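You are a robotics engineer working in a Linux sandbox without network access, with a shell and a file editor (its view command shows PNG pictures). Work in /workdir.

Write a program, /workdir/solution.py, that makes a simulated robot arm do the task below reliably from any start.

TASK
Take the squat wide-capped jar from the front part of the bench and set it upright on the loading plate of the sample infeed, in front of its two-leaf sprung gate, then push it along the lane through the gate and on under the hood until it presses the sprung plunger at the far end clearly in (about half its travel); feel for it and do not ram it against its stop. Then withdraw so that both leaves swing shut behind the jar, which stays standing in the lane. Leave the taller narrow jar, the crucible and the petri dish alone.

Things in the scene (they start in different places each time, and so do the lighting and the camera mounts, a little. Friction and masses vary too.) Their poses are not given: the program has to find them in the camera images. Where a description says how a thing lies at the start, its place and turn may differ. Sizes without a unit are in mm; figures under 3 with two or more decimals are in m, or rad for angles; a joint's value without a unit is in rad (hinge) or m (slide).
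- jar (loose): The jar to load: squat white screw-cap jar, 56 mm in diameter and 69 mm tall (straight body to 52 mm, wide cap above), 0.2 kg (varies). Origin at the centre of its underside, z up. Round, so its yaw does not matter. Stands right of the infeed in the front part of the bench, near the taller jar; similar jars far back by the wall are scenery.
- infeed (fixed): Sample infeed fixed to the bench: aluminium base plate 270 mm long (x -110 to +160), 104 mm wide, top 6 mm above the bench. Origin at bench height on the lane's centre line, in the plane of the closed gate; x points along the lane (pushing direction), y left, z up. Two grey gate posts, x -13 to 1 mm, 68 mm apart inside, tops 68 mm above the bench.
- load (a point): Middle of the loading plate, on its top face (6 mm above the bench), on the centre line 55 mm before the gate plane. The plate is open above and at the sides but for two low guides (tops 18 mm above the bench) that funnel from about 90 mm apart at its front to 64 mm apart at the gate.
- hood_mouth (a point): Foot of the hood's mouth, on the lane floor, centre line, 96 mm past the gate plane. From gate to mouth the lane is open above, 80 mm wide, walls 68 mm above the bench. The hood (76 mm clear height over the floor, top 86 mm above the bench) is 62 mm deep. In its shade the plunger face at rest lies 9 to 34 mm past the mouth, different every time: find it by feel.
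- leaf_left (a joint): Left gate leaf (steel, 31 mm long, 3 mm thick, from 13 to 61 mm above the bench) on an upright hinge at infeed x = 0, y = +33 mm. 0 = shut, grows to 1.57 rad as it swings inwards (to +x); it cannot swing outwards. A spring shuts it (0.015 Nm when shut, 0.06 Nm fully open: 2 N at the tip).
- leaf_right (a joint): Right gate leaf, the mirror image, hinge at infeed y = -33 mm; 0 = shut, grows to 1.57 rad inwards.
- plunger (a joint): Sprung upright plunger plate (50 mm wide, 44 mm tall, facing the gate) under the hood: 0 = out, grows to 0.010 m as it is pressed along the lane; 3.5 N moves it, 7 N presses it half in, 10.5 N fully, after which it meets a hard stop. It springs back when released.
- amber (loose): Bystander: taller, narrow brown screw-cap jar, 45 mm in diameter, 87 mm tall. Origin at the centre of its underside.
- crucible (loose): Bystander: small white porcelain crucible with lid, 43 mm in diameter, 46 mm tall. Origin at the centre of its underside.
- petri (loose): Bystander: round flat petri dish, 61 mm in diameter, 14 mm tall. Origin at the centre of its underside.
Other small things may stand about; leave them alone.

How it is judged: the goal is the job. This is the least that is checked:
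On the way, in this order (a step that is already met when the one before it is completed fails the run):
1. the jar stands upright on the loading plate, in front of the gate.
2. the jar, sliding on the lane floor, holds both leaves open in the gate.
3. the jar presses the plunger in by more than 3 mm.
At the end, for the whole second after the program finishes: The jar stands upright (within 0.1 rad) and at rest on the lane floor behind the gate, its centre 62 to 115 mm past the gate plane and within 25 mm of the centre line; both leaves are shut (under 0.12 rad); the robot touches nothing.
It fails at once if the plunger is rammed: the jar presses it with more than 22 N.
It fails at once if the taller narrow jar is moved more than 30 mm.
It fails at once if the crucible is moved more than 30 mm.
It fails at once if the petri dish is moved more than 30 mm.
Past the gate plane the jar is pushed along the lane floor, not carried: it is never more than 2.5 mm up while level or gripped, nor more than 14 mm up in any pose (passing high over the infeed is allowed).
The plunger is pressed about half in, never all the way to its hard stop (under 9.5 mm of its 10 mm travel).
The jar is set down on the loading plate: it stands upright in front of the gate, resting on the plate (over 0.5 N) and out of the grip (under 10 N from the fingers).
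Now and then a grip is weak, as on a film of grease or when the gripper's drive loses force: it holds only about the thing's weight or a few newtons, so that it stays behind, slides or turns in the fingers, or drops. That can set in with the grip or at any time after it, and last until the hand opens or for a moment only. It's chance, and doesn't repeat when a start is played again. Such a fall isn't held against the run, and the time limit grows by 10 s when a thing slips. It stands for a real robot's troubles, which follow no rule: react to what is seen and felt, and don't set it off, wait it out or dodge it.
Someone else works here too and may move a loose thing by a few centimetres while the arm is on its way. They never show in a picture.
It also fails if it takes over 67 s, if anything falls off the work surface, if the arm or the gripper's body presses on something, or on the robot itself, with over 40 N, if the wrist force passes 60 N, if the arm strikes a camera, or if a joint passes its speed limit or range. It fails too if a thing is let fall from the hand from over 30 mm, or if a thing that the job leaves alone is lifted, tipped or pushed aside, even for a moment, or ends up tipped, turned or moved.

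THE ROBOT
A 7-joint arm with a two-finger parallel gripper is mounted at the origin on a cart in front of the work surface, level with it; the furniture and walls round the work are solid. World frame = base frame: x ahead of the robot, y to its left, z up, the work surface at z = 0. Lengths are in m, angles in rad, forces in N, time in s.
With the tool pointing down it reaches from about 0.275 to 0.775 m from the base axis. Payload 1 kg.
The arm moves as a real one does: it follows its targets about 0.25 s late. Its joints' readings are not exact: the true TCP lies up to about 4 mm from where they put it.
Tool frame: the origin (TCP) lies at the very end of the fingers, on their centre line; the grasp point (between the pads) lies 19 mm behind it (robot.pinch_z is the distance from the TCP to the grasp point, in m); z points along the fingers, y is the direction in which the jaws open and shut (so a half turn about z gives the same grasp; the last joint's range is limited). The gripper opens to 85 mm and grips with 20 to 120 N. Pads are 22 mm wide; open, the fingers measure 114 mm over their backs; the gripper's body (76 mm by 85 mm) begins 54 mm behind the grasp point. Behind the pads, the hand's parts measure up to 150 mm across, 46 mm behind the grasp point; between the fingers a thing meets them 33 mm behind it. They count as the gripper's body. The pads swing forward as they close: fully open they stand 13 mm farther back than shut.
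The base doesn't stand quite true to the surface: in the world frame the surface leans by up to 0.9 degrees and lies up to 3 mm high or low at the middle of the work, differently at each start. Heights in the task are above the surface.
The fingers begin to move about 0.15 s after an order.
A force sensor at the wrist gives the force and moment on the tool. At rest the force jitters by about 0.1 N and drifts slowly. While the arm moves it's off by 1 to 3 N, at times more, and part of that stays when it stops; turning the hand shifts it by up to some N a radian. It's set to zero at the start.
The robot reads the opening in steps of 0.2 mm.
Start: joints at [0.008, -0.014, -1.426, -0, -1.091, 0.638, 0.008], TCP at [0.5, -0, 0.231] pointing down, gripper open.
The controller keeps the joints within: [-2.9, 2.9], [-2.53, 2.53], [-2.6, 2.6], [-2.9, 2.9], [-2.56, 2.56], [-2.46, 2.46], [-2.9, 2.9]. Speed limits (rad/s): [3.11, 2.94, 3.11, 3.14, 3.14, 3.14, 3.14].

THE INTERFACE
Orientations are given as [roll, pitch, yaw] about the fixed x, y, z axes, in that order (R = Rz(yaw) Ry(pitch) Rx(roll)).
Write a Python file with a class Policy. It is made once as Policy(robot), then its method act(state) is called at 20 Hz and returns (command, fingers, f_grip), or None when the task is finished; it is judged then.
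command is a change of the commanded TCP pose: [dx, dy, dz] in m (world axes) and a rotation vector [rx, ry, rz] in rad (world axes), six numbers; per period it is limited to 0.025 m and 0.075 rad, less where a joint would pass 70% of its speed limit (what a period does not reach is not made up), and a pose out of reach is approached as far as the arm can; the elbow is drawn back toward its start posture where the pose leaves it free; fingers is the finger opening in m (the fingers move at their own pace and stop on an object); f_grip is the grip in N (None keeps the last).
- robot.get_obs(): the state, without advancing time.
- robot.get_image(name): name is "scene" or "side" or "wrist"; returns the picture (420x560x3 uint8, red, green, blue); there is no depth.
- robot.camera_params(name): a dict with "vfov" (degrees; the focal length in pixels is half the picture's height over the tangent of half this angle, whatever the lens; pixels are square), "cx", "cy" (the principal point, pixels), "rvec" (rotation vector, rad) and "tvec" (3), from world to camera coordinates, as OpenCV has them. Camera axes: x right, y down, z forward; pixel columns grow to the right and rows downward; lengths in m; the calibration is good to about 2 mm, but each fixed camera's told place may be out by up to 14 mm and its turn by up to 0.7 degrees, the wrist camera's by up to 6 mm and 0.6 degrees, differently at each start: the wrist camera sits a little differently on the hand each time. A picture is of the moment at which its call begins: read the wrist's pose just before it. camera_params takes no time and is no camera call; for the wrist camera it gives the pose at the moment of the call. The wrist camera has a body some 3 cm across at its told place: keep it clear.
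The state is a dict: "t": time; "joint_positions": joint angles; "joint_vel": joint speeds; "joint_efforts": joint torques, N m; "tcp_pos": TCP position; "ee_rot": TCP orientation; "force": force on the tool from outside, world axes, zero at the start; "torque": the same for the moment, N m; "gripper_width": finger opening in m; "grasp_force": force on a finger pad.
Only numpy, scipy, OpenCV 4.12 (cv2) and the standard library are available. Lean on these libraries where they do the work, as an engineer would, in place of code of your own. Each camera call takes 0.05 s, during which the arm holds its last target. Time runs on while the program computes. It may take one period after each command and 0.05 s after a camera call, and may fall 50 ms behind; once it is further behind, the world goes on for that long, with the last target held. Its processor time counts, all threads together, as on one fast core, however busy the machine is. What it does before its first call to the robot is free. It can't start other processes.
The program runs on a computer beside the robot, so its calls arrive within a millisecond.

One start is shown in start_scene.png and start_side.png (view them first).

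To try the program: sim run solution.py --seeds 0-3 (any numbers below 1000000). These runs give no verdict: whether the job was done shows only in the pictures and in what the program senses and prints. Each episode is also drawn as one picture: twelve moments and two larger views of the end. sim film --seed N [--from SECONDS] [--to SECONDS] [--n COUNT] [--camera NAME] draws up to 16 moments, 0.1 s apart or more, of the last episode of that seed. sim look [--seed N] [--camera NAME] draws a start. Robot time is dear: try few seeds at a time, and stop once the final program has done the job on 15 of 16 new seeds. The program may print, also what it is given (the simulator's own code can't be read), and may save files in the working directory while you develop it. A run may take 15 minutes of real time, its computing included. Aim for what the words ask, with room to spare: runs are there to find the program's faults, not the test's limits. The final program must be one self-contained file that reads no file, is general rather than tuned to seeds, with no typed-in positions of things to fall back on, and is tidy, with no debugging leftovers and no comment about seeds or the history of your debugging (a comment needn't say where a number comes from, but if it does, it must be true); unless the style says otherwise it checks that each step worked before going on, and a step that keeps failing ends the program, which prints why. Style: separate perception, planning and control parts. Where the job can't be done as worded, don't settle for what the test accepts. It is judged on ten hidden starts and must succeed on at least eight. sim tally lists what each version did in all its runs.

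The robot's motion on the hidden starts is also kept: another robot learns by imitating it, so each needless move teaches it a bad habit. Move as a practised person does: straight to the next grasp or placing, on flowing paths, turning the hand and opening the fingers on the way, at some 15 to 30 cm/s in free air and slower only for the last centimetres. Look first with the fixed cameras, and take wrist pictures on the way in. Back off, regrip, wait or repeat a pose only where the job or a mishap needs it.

View /workdir/start_scene.png

View /workdir/start_side.png

```bash
cd /workdir; ls -la; sim --help; sim run --help; sim look --help; sim film --help; nproc; python3 -c "import cv2,scipy,numpy;print(cv2.__version__,scipy.__version__,numpy.__version__)"
```

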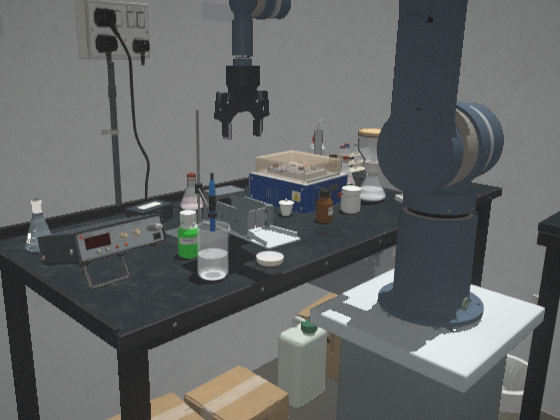

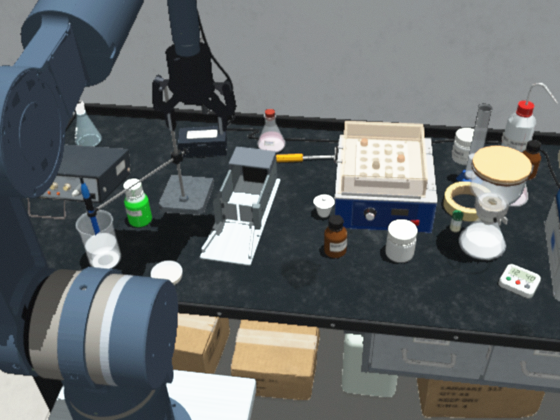

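```text
total 684
drwxr-xr-x  3 agent agent   4096 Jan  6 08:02 .
drwxr-xr-x 23 root  root    4096 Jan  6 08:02 ..
drwxr-xr-x  2 agent agent   4096 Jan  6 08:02 pics
-rw-r--r--  1 agent agent 355436 Jan  1  1970 start_scene.png
-rw-r--r--  1 agent agent 329428 Jan  1  1970 start_side.png
usage: sim [-h] {run,look,film,tally} ...

positional arguments:
  {run,look,film,tally}

options:
  -h, --help            show this help message and exit
usage: sim run [-h] [--seeds SEEDS] [--film] program

positional arguments:
  program

options:
  -h, --help     show this help message and exit
  --seeds SEEDS
  --film
usage: sim look [-h] [--seed SEED] [--camera CAMERA]

options:
  -h, --help       show this help message and exit
  --seed SEED
  --camera CAMERA
usage: sim film [-h] [--seed SEED] [--from START] [--to STOP] [--n N]
                [--camera CAMERA]

options:
  -h, --help       show this help message and exit
  --seed SEED
  --from START
  --to STOP
  --n N
  --camera CAMERA
4
4.12.0 1.16.1 2.3.5
```

```bash
cd /workdir; for s in 1 2 3; do for c in scene side wrist; do sim look --seed $s --camera $c; done; done; ls pics; sim tally
```

```text
picture: /workdir/pics/look_1.png
picture: /workdir/pics/look_2.png
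picture: /workdir/pics/look_3.png
picture: /workdir/pics/look_4.png
picture: /workdir/pics/look_5.png
picture: /workdir/pics/look_6.png
picture: /workdir/pics/look_7.png
picture: /workdir/pics/look_8.png
picture: /workdir/pics/look_9.png
look_1.png
look_2.png
look_3.png
look_4.png
look_5.png
look_6.png
look_7.png
look_8.png
look_9.png
no runs yet
```

```bash
cd /workdir; python3 -c "
import cv2,numpy as np
im=[cv2.imread(f'pics/look_{i}.png') for i in range(1,10)]
print(im[0].shape)
cv2.imwrite('m.png',np.vstack([np.hstack(im[i*3:i*3+3]) for i in range(3)]))"
```

View /workdir/m.png

```text
(420, 560, 3)
```

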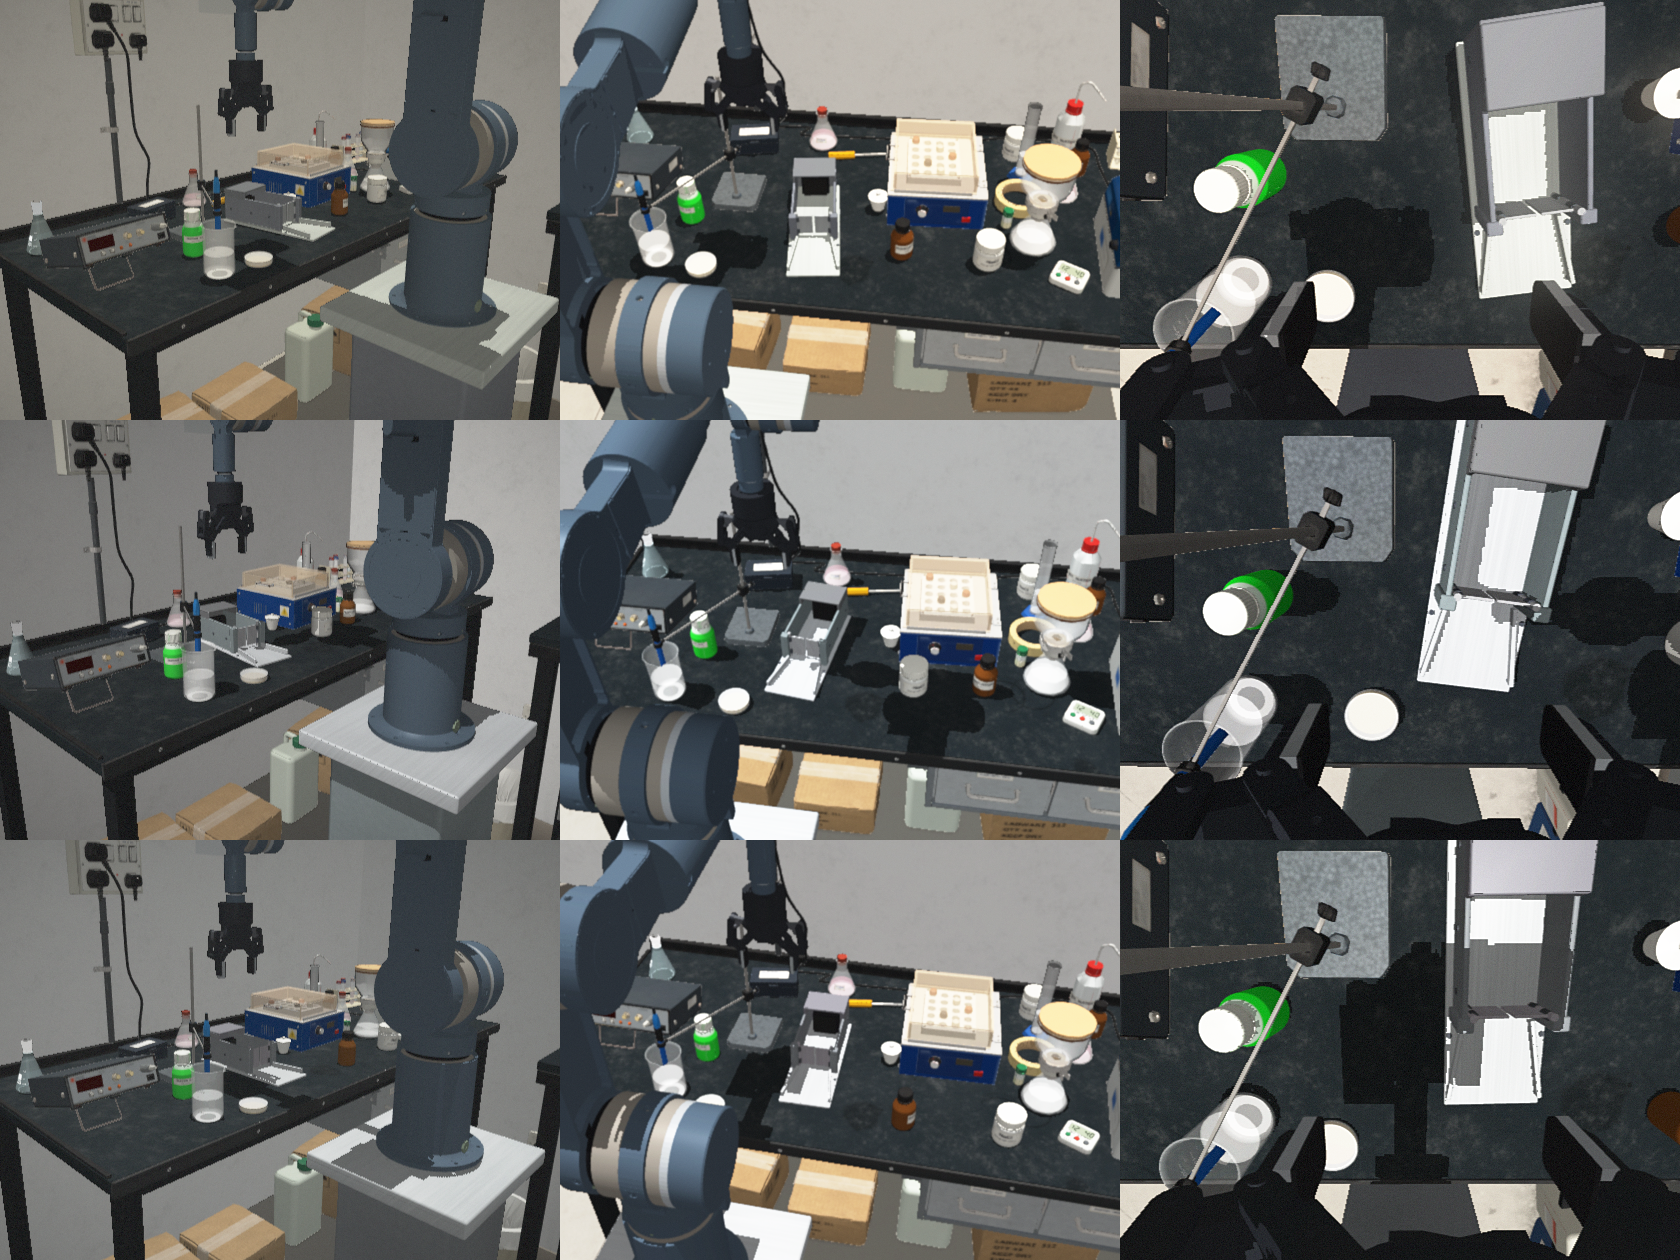

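```bash
cd /workdir; mkdir -p data; cat > dump.py <<'E'
import numpy as np, pickle, time, os
class Policy:
    def __init__(s, robot):
        s.r=robot
    def act(s, st):
        d={'st':st}
        for c in ('scene','side','wrist'):
            d[c+'_p']=s.r.camera_params(c); d[c]=s.r.get_image(c)
        n=len([f for f in os.listdir('/workdir/data') if f.startswith('start')])
        pickle.dump(d,open(f'/workdir/data/start_{time.time():.3f}.pkl','wb'))
        print(st, {k:v for k,v in d.items() if k.endswith('_p')}, s.r.pinch_z, [a for a in dir(s.r) if a[0]!='_'])
        return None
E
time sim run dump.py --seeds 0-1; ls data
```

```text
seed 0: ran (1.45 s)
  peaks (forces smoothed over 0.04 s; joint_speed as a share of its limit): {'wrist_N': 0.01, 'joint_speed': 0.0}
  printed:
    {'t': 0.0, 'joint_positions': array([ 7.60162504e-03, -1.37516265e-02, -1.42676958e+00,  5.82018216e-05,
           -1.09149309e+00,  6.38393597e-01,  7.60369082e-03]), 'joint_vel': array([-0.00234966, -0.00102557, -0.001311  , -0.00010952,  0.00019376,
            0.0033068 ,  0.00022574]), 'joint_efforts': array([-2.41001580e-01, -3.52326930e+01,  2.89432280e+01, -1.32448264e+00,
            1.94584735e+00,  6.62630803e-03,  4.12253521e-03]), 'tcp_pos': array([4.99659811e-01, 2.29330118e-05, 2.30684292e-01]), 'ee_rot': array([-3.14154515e+00,  1.31239031e-03,  7.14805760e-06]), 'force': array([0., 0., 0.]), 'torque': array([-0.00165366, -0.00106965, -0.00248737]), 'grasp_force': 0.0, 'gripper_width': 0.085383} {'scene_p': {'vfov': 41.19036110768268, 'cx': 281.4492784677025, 'cy': 201.10586786640977, 'rvec': array([ 0.75842528, -2.09121586,  1.52385456]), 'tvec': array([0.23953862, 0.17131187, 0.99508077])}, 'side_p': {'vfov': 35.594012950043115, 'cx': 288.48856770222534, 'cy': 217.6347986291691, 'rvec': array([ 1.79305817, -1.59221324,  0.68705419]), 'tvec': array([-0.23552964,  0.3492784 ,  1.00473794])}, 'wrist_p': {'vfov': 60.037260344260005, 'cx': 284.7378874795455, 'cy':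 212.52538951512213, 'rvec': array([-2.06540929,  2.06609855,  0.30194923]), 'tvec': array([0.01128026, 0.44137941, 0.52120367])}} 0.0187 ['PlanningError', 'camera_params', 'get_image', 'get_obs', 'pinch_z']
seed 1: ran (1.45 s)
  peaks (forces smoothed over 0.04 s; joint_speed as a share of its limit): {'wrist_N': 0.01, 'joint_speed': 0.0}
  printed:
    {'t': 0.0, 'joint_positions': array([ 7.60106321e-03, -1.37548378e-02, -1.42677160e+00,  5.34702307e-05,
           -1.09149344e+00,  6.38403712e-01,  7.59897400e-03]), 'joint_vel': array([-0.00189706, -0.00010627,  0.00309618,  0.00182075,  0.0003126 ,
            0.00155002,  0.00094019]), 'joint_efforts': array([-3.99008811e-02, -2.77573630e+01,  2.89438079e+01, -1.05475094e+00,
            2.00530869e+00, -1.68303885e-02,  3.91729942e-03]), 'tcp_pos': array([4.99655992e-01, 2.06117054e-05, 2.30684910e-01]), 'ee_rot': array([-3.14154989e+00,  1.32162628e-03,  1.05539305e-05]), 'force': array([0., 0., 0.]), 'torque': array([ 0.00245456, -0.00561593,  0.00166153]), 'grasp_force': 0.0, 'gripper_width': 0.085383} {'scene_p': {'vfov': 41.19036110768268, 'cx': 281.4492784677025, 'cy': 201.10586786640977, 'rvec': array([ 0.82009826, -2.07183994,  1.53006183]), 'tvec': array([0.28954289, 0.17547423, 0.9889381 ])}, 'side_p': {'vfov': 35.594012950043115, 'cx': 288.48856770222534, 'cy': 217.6347986291691, 'rvec': array([ 1.83175973, -1.62092401,  0.68534596]), 'tvec': array([-0.25117596,  0.35141087,  1.01467288])}, 'wrist_p': {'vfov': 60.037260344260005, 'cx': 284.7378874795455, 'cy': 212.52538951512213, 'rvec': array([-2.06540553,  2.06610362,  0.30194473]), 'tvec': array([0.01127909, 0.44137906, 0.52120472])}} 0.0187 ['PlanningError', 'camera_params', 'get_image', 'get_obs', 'pinch_z']
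2 run
start_1799222638.977.pkl
start_1799222640.070.pkl

real	0m4.898s
user	0m0.020s
sys	0m0.008s
```

```bash
cd /workdir; sed -i '/print(st/d' dump.py; sim run dump.py --seeds 2-23 | grep -c ran; i=0; for f in $(ls data/start_*.pkl|sort); do mv $f data/s$i.pkl; i=$((i+1)); done; ls data; cat > tools.py <<'E'
import pickle,cv2,numpy as np
def load(i): return pickle.load(open(f'/workdir/data/s{i}.pkl','rb'))
def KRt(p):
    f=210/np.tan(np.radians(p['vfov'])/2)
    return np.array([[f,0,p['cx']],[0,f,p['cy']],[0,0,1]]),cv2.Rodrigues(np.array(p['rvec']))[0],np.array(p['tvec'])
def ortho(img,p,z,x0,x1,y0,y1,res):
    K,R,t=KRt(p)
    xs=np.arange(x1,x0,-res); ys=np.arange(y1,y0,-res)
    X,Y=np.meshgrid(xs,ys,indexing='ij')
    P=np.stack([X,Y,0*X+z],-1)@R.T+t
    uv=(P@K.T); uv=(uv[...,:2]/uv[...,2:]).astype('f4')
    return cv2.remap(img,uv[...,0],uv[...,1],cv2.INTER_CUBIC)
def save(n,im): cv2.imwrite('/workdir/'+n,im[...,::-1])
def grid(ims,c):
    ims=list(ims)
    while len(ims)%c: ims.append(ims[0]*0)
    return np.vstack([np.hstack(ims[i:i+c]) for i in range(0,len(ims),c)])
E
python3 -c "
from tools import *
for i in range(3):
  d=load(i)
  for c in ('scene','side','wrist'):
    K,R,t=KRt(d[c+'_p']); print(c,(-R.T@t).round(4),R[2].round(3),R[0].round(3),K[0,0])
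save('m.png',grid([load(i)['side'][90:330,140:560] for i in range(24)],4))
save('m2.png',grid([load(i)['wrist'][:,200:] for i in range(15)],5))
"
```

View /workdir/m.png

View /workdir/m2.png

```text
22
s0.pkl
s1.pkl
s10.pkl
s11.pkl
s12.pkl
s13.pkl
s14.pkl
s15.pkl
s16.pkl
s17.pkl
s18.pkl
s19.pkl
s2.pkl
s20.pkl
s21.pkl
s22.pkl
s23.pkl
s3.pkl
s4.pkl
s5.pkl
s6.pkl
s7.pkl
s8.pkl
s9.pkl
scene [-0.3986  0.8505  0.4587] [ 0.653 -0.698 -0.295] [-0.73  -0.683  0.002] 558.8386695706536
side [-0.454  -0.3158  0.9541] [ 0.716  0.094 -0.692] [ 0.124 -0.992 -0.006] 654.1908446159026
wrist [0.572  0.011  0.3732] [-0.286  0.    -0.958] [-0. -1. -0.] 363.45769072992135
scene [-0.4237  0.8255  0.4646] [ 0.636 -0.713 -0.295] [-0.752 -0.658 -0.032] 558.8386695706536
side [-0.4833 -0.3285  0.9195] [ 0.741  0.117 -0.661] [ 0.131 -0.991 -0.029] 654.1908446159026
wrist [0.572  0.011  0.3732] [-0.286  0.    -0.958] [-0. -1. -0.] 363.45769072992135
scene [-0.4323  0.8308  0.4614] [ 0.648 -0.7   -0.3  ] [-0.736 -0.677 -0.011] 558.8386695706536
side [-0.4609 -0.3265  0.9338] [ 0.747  0.14  -0.65 ] [ 0.158 -0.987 -0.031] 654.1908446159026
wrist [0.572  0.011  0.3732] [-0.286  0.    -0.958] [-0. -1. -0.] 363.45769072992135
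```

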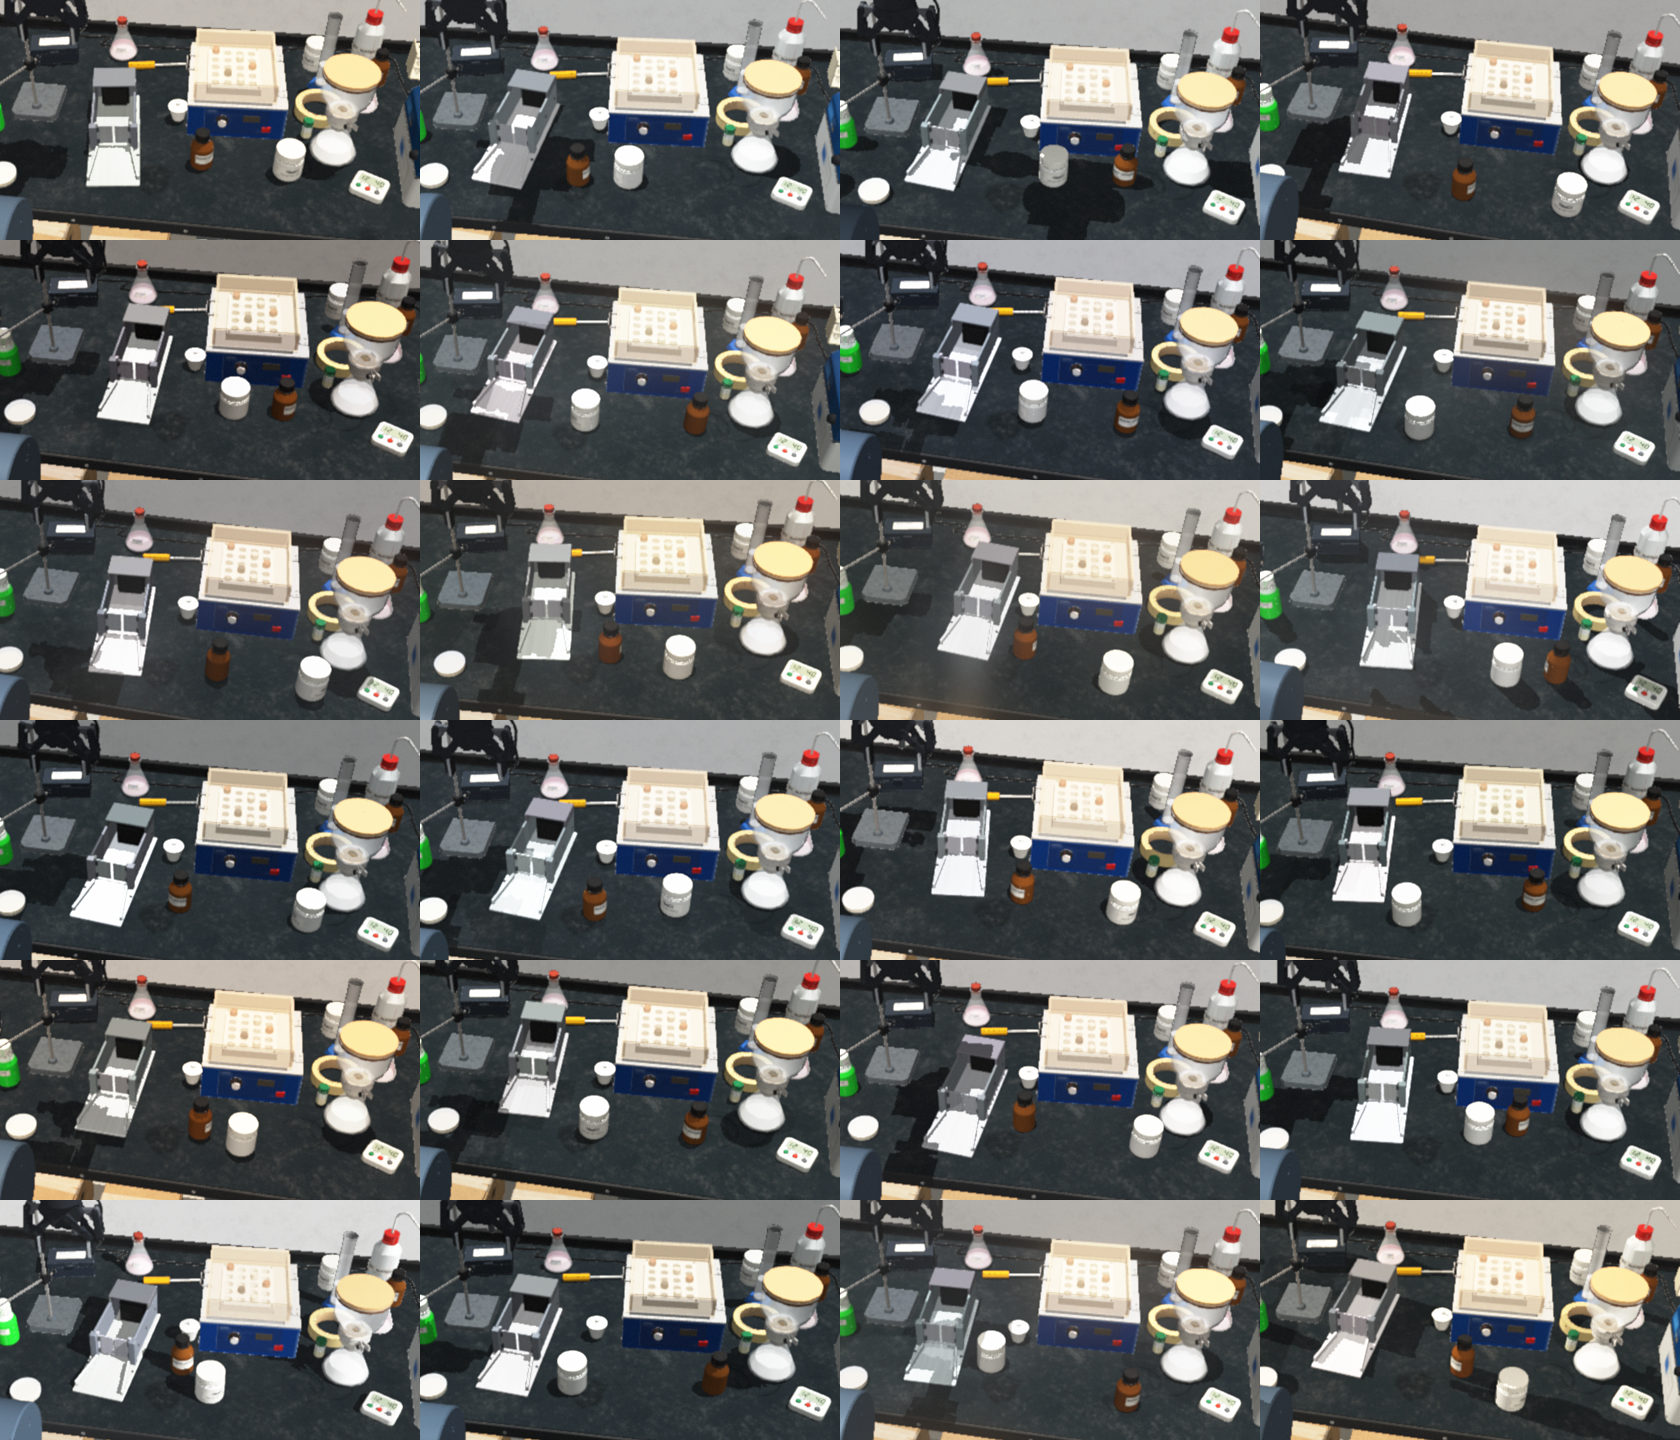

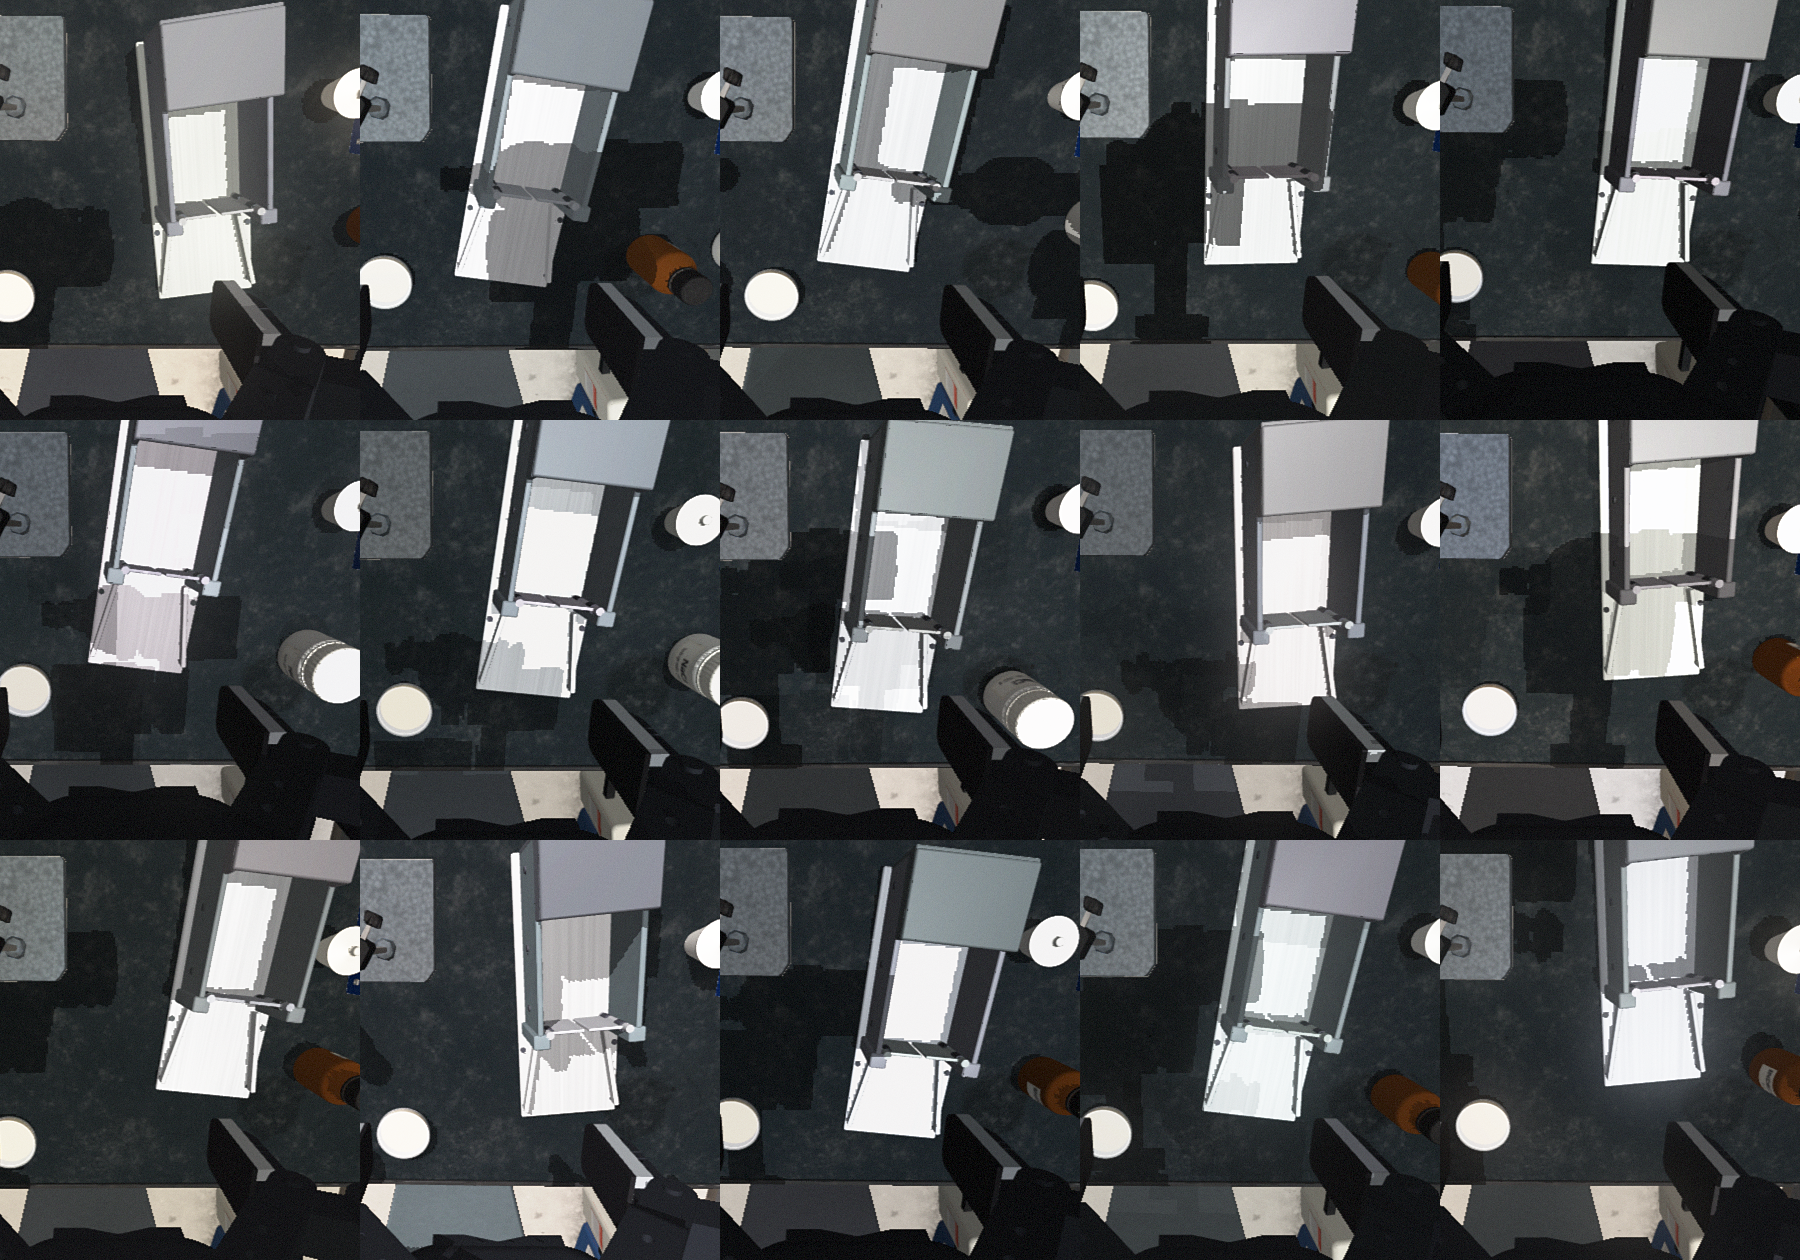

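```bash
cd /workdir; python3 -c "
from tools import *
z=lambda a,k:cv2.resize(a,None,fx=k,fy=k,interpolation=cv2.INTER_CUBIC)
save('m.png',np.hstack([z(load(i)['wrist'][0:320,300:520],3) for i in (0,7,11)]))
save('m2.png',np.vstack([np.hstack([z(load(i)['side'][140:310,200:330],4) for i in (0,7,11)]),np.hstack([z(load(i)['scene'][130:300,210:340],4) for i in (0,7,11)])]))
o=[]
for i in (0,22,3,20):
  d=load(i); a=ortho(d['side'],d['side_p'],0.069,0.2,0.8,-0.7,0.2,0.001).copy()
  for k in range(0,900,100): a[:,k]=(255,0,0)
  for k in range(0,600,100): a[k]=(255,0,0)
  o.append(a[:600,:900])
save('m3.png',grid(o,2))
"
```

View /workdir/m.png

View /workdir/m2.png

View /workdir/m3.png

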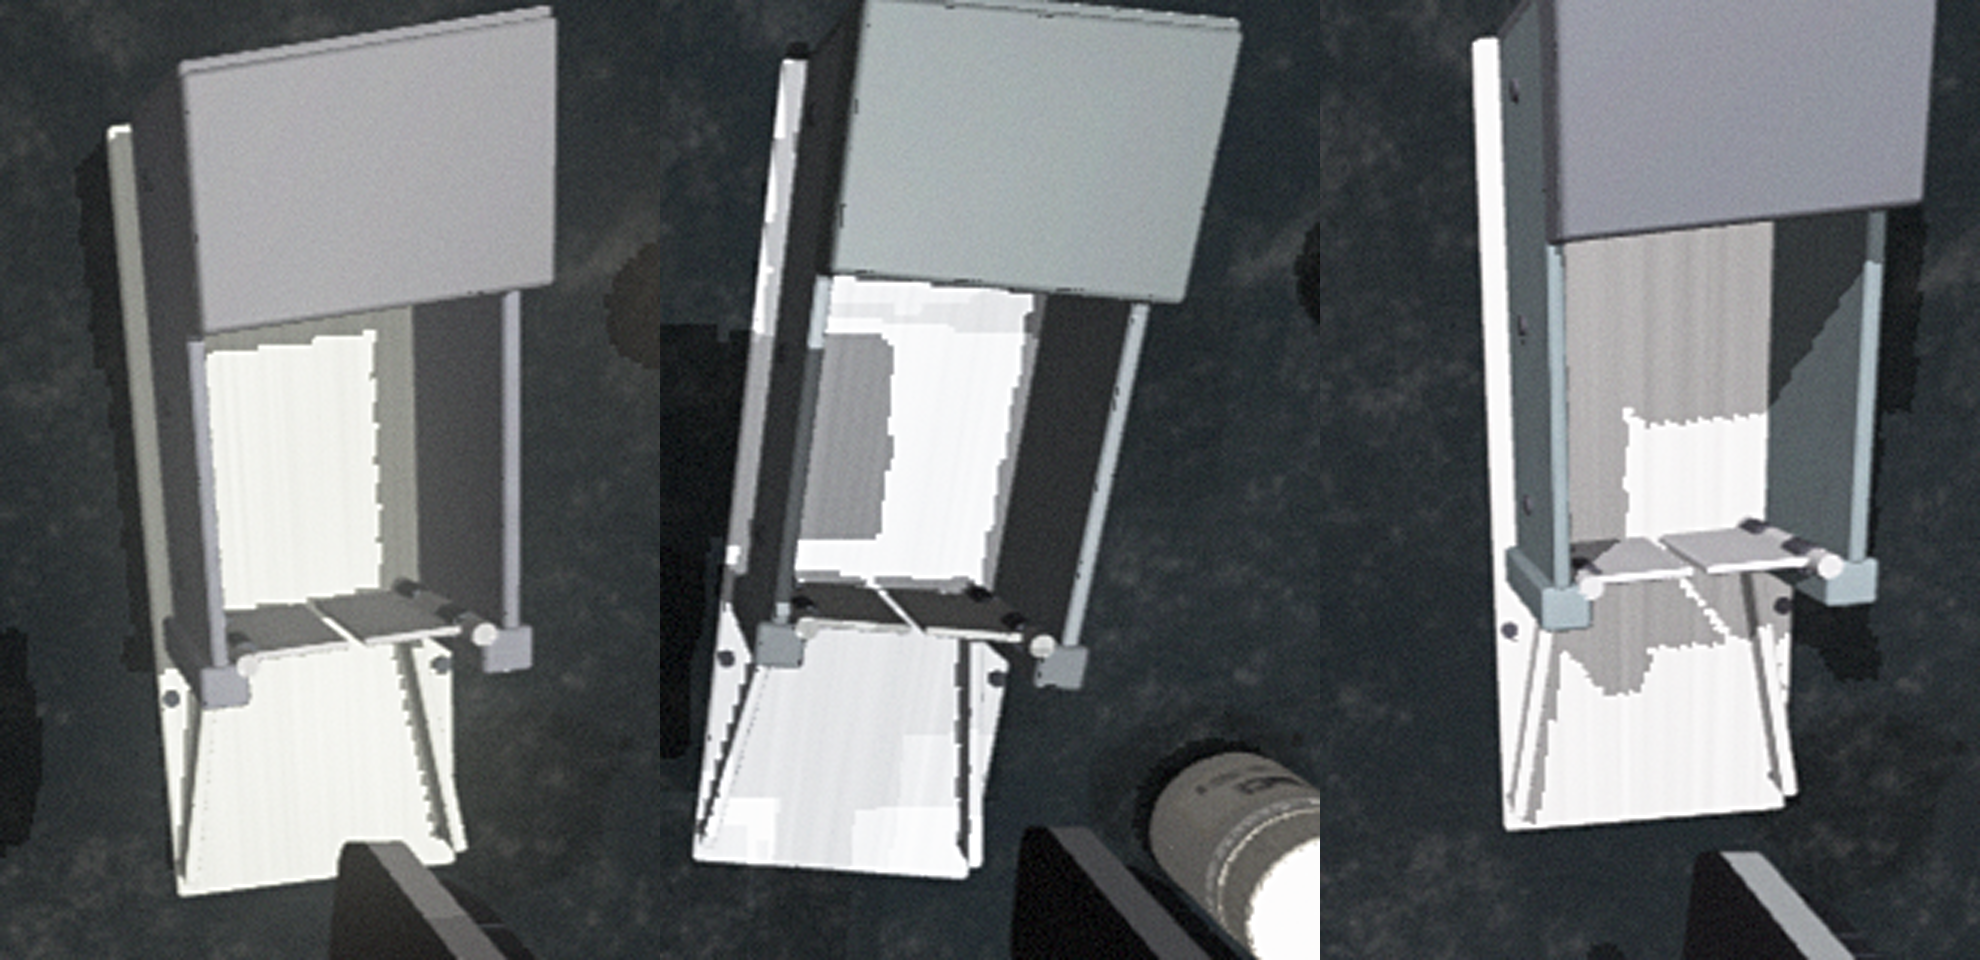

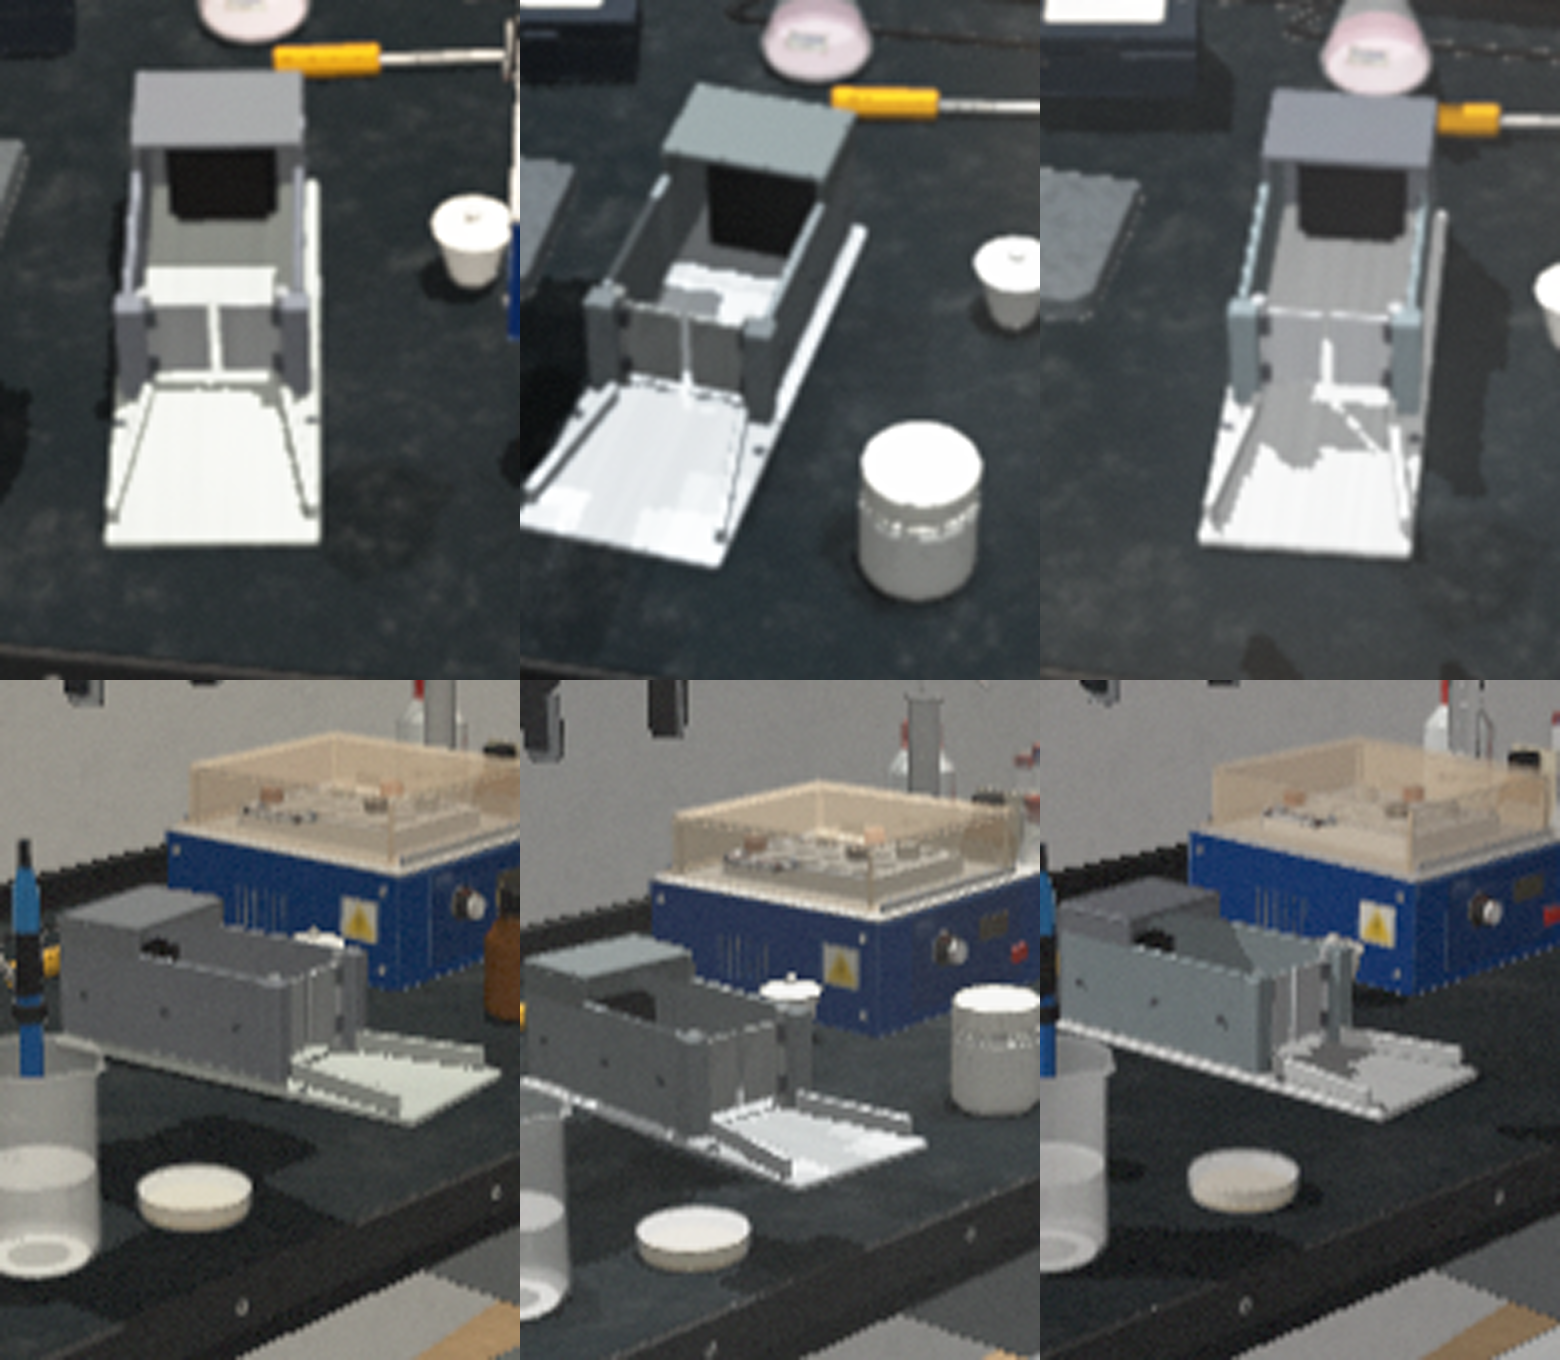

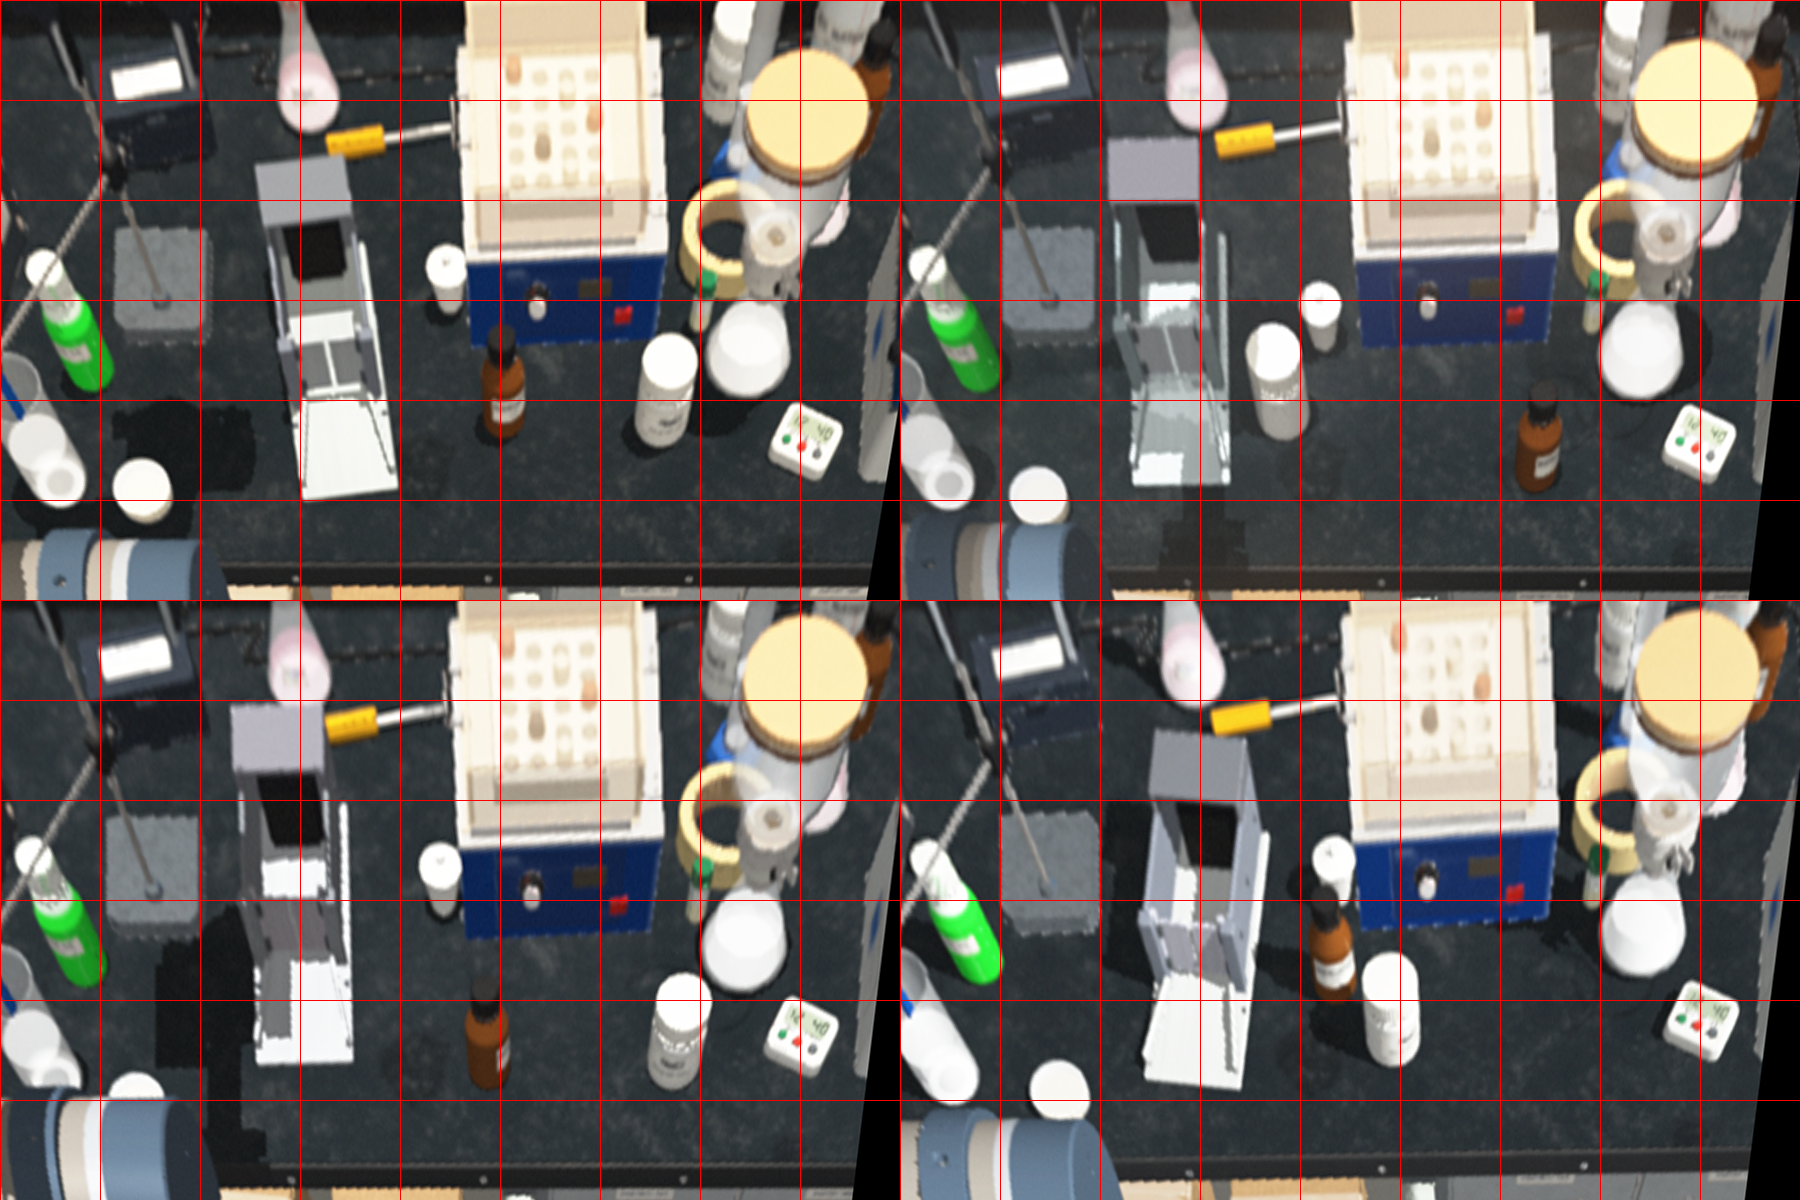

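```bash
cd /workdir; python3 -c "
from tools import *
z=lambda a,k:cv2.resize(a,None,fx=k,fy=k,interpolation=cv2.INTER_CUBIC)
g=lambda a:(255*(a/255.)**0.55).astype('u1')
save('m.png',grid([z(g(np.hstack([load(i)['wrist'][250:400,110:230],load(i)['wrist'][250:400,390:510]])),2.6) for i in range(12)],3))
def rep(i):
  d=load(i); K,R,t=KRt(d['wrist_p']); 
  from scipy.spatial.transform import Rotation as Ro
  Rt=Ro.from_euler('xyz',d['st']['ee_rot']).as_matrix()
  print(Rt.T@(-R.T@t-d['st']['tcp_pos']), (R@Rt).round(4))
  for P in ([.011,.0427,-.013],[.011,-.0427,-.013],[-.011,.0427,-.013],[.011,.0427,-.0505],[.011,.0505,-.013]):
    q=K@(R@(Rt@P+d['st']['tcp_pos'])+t); print(P,q[:2]/q[2])
rep(0)
"
```

View /workdir/m.png

```text
[ 0.07217743 -0.01100142 -0.14259489] [[-4.000e-04  1.000e+00  1.000e-04]
 [-9.586e-01 -3.000e-04 -2.848e-01]
 [-2.848e-01 -2.000e-04  9.586e-01]]
[0.011, 0.0427, -0.013] [422.6345394  268.27010742]
[0.011, -0.0427, -0.013] [203.50139201 268.33404597]
[-0.011, 0.0427, -0.013] [416.81370262 317.73328369]
[0.011, 0.0427, -0.0505] [469.52136235 323.95162221]
[0.011, 0.0505, -0.013] [442.65180759 268.2642668 ]
```

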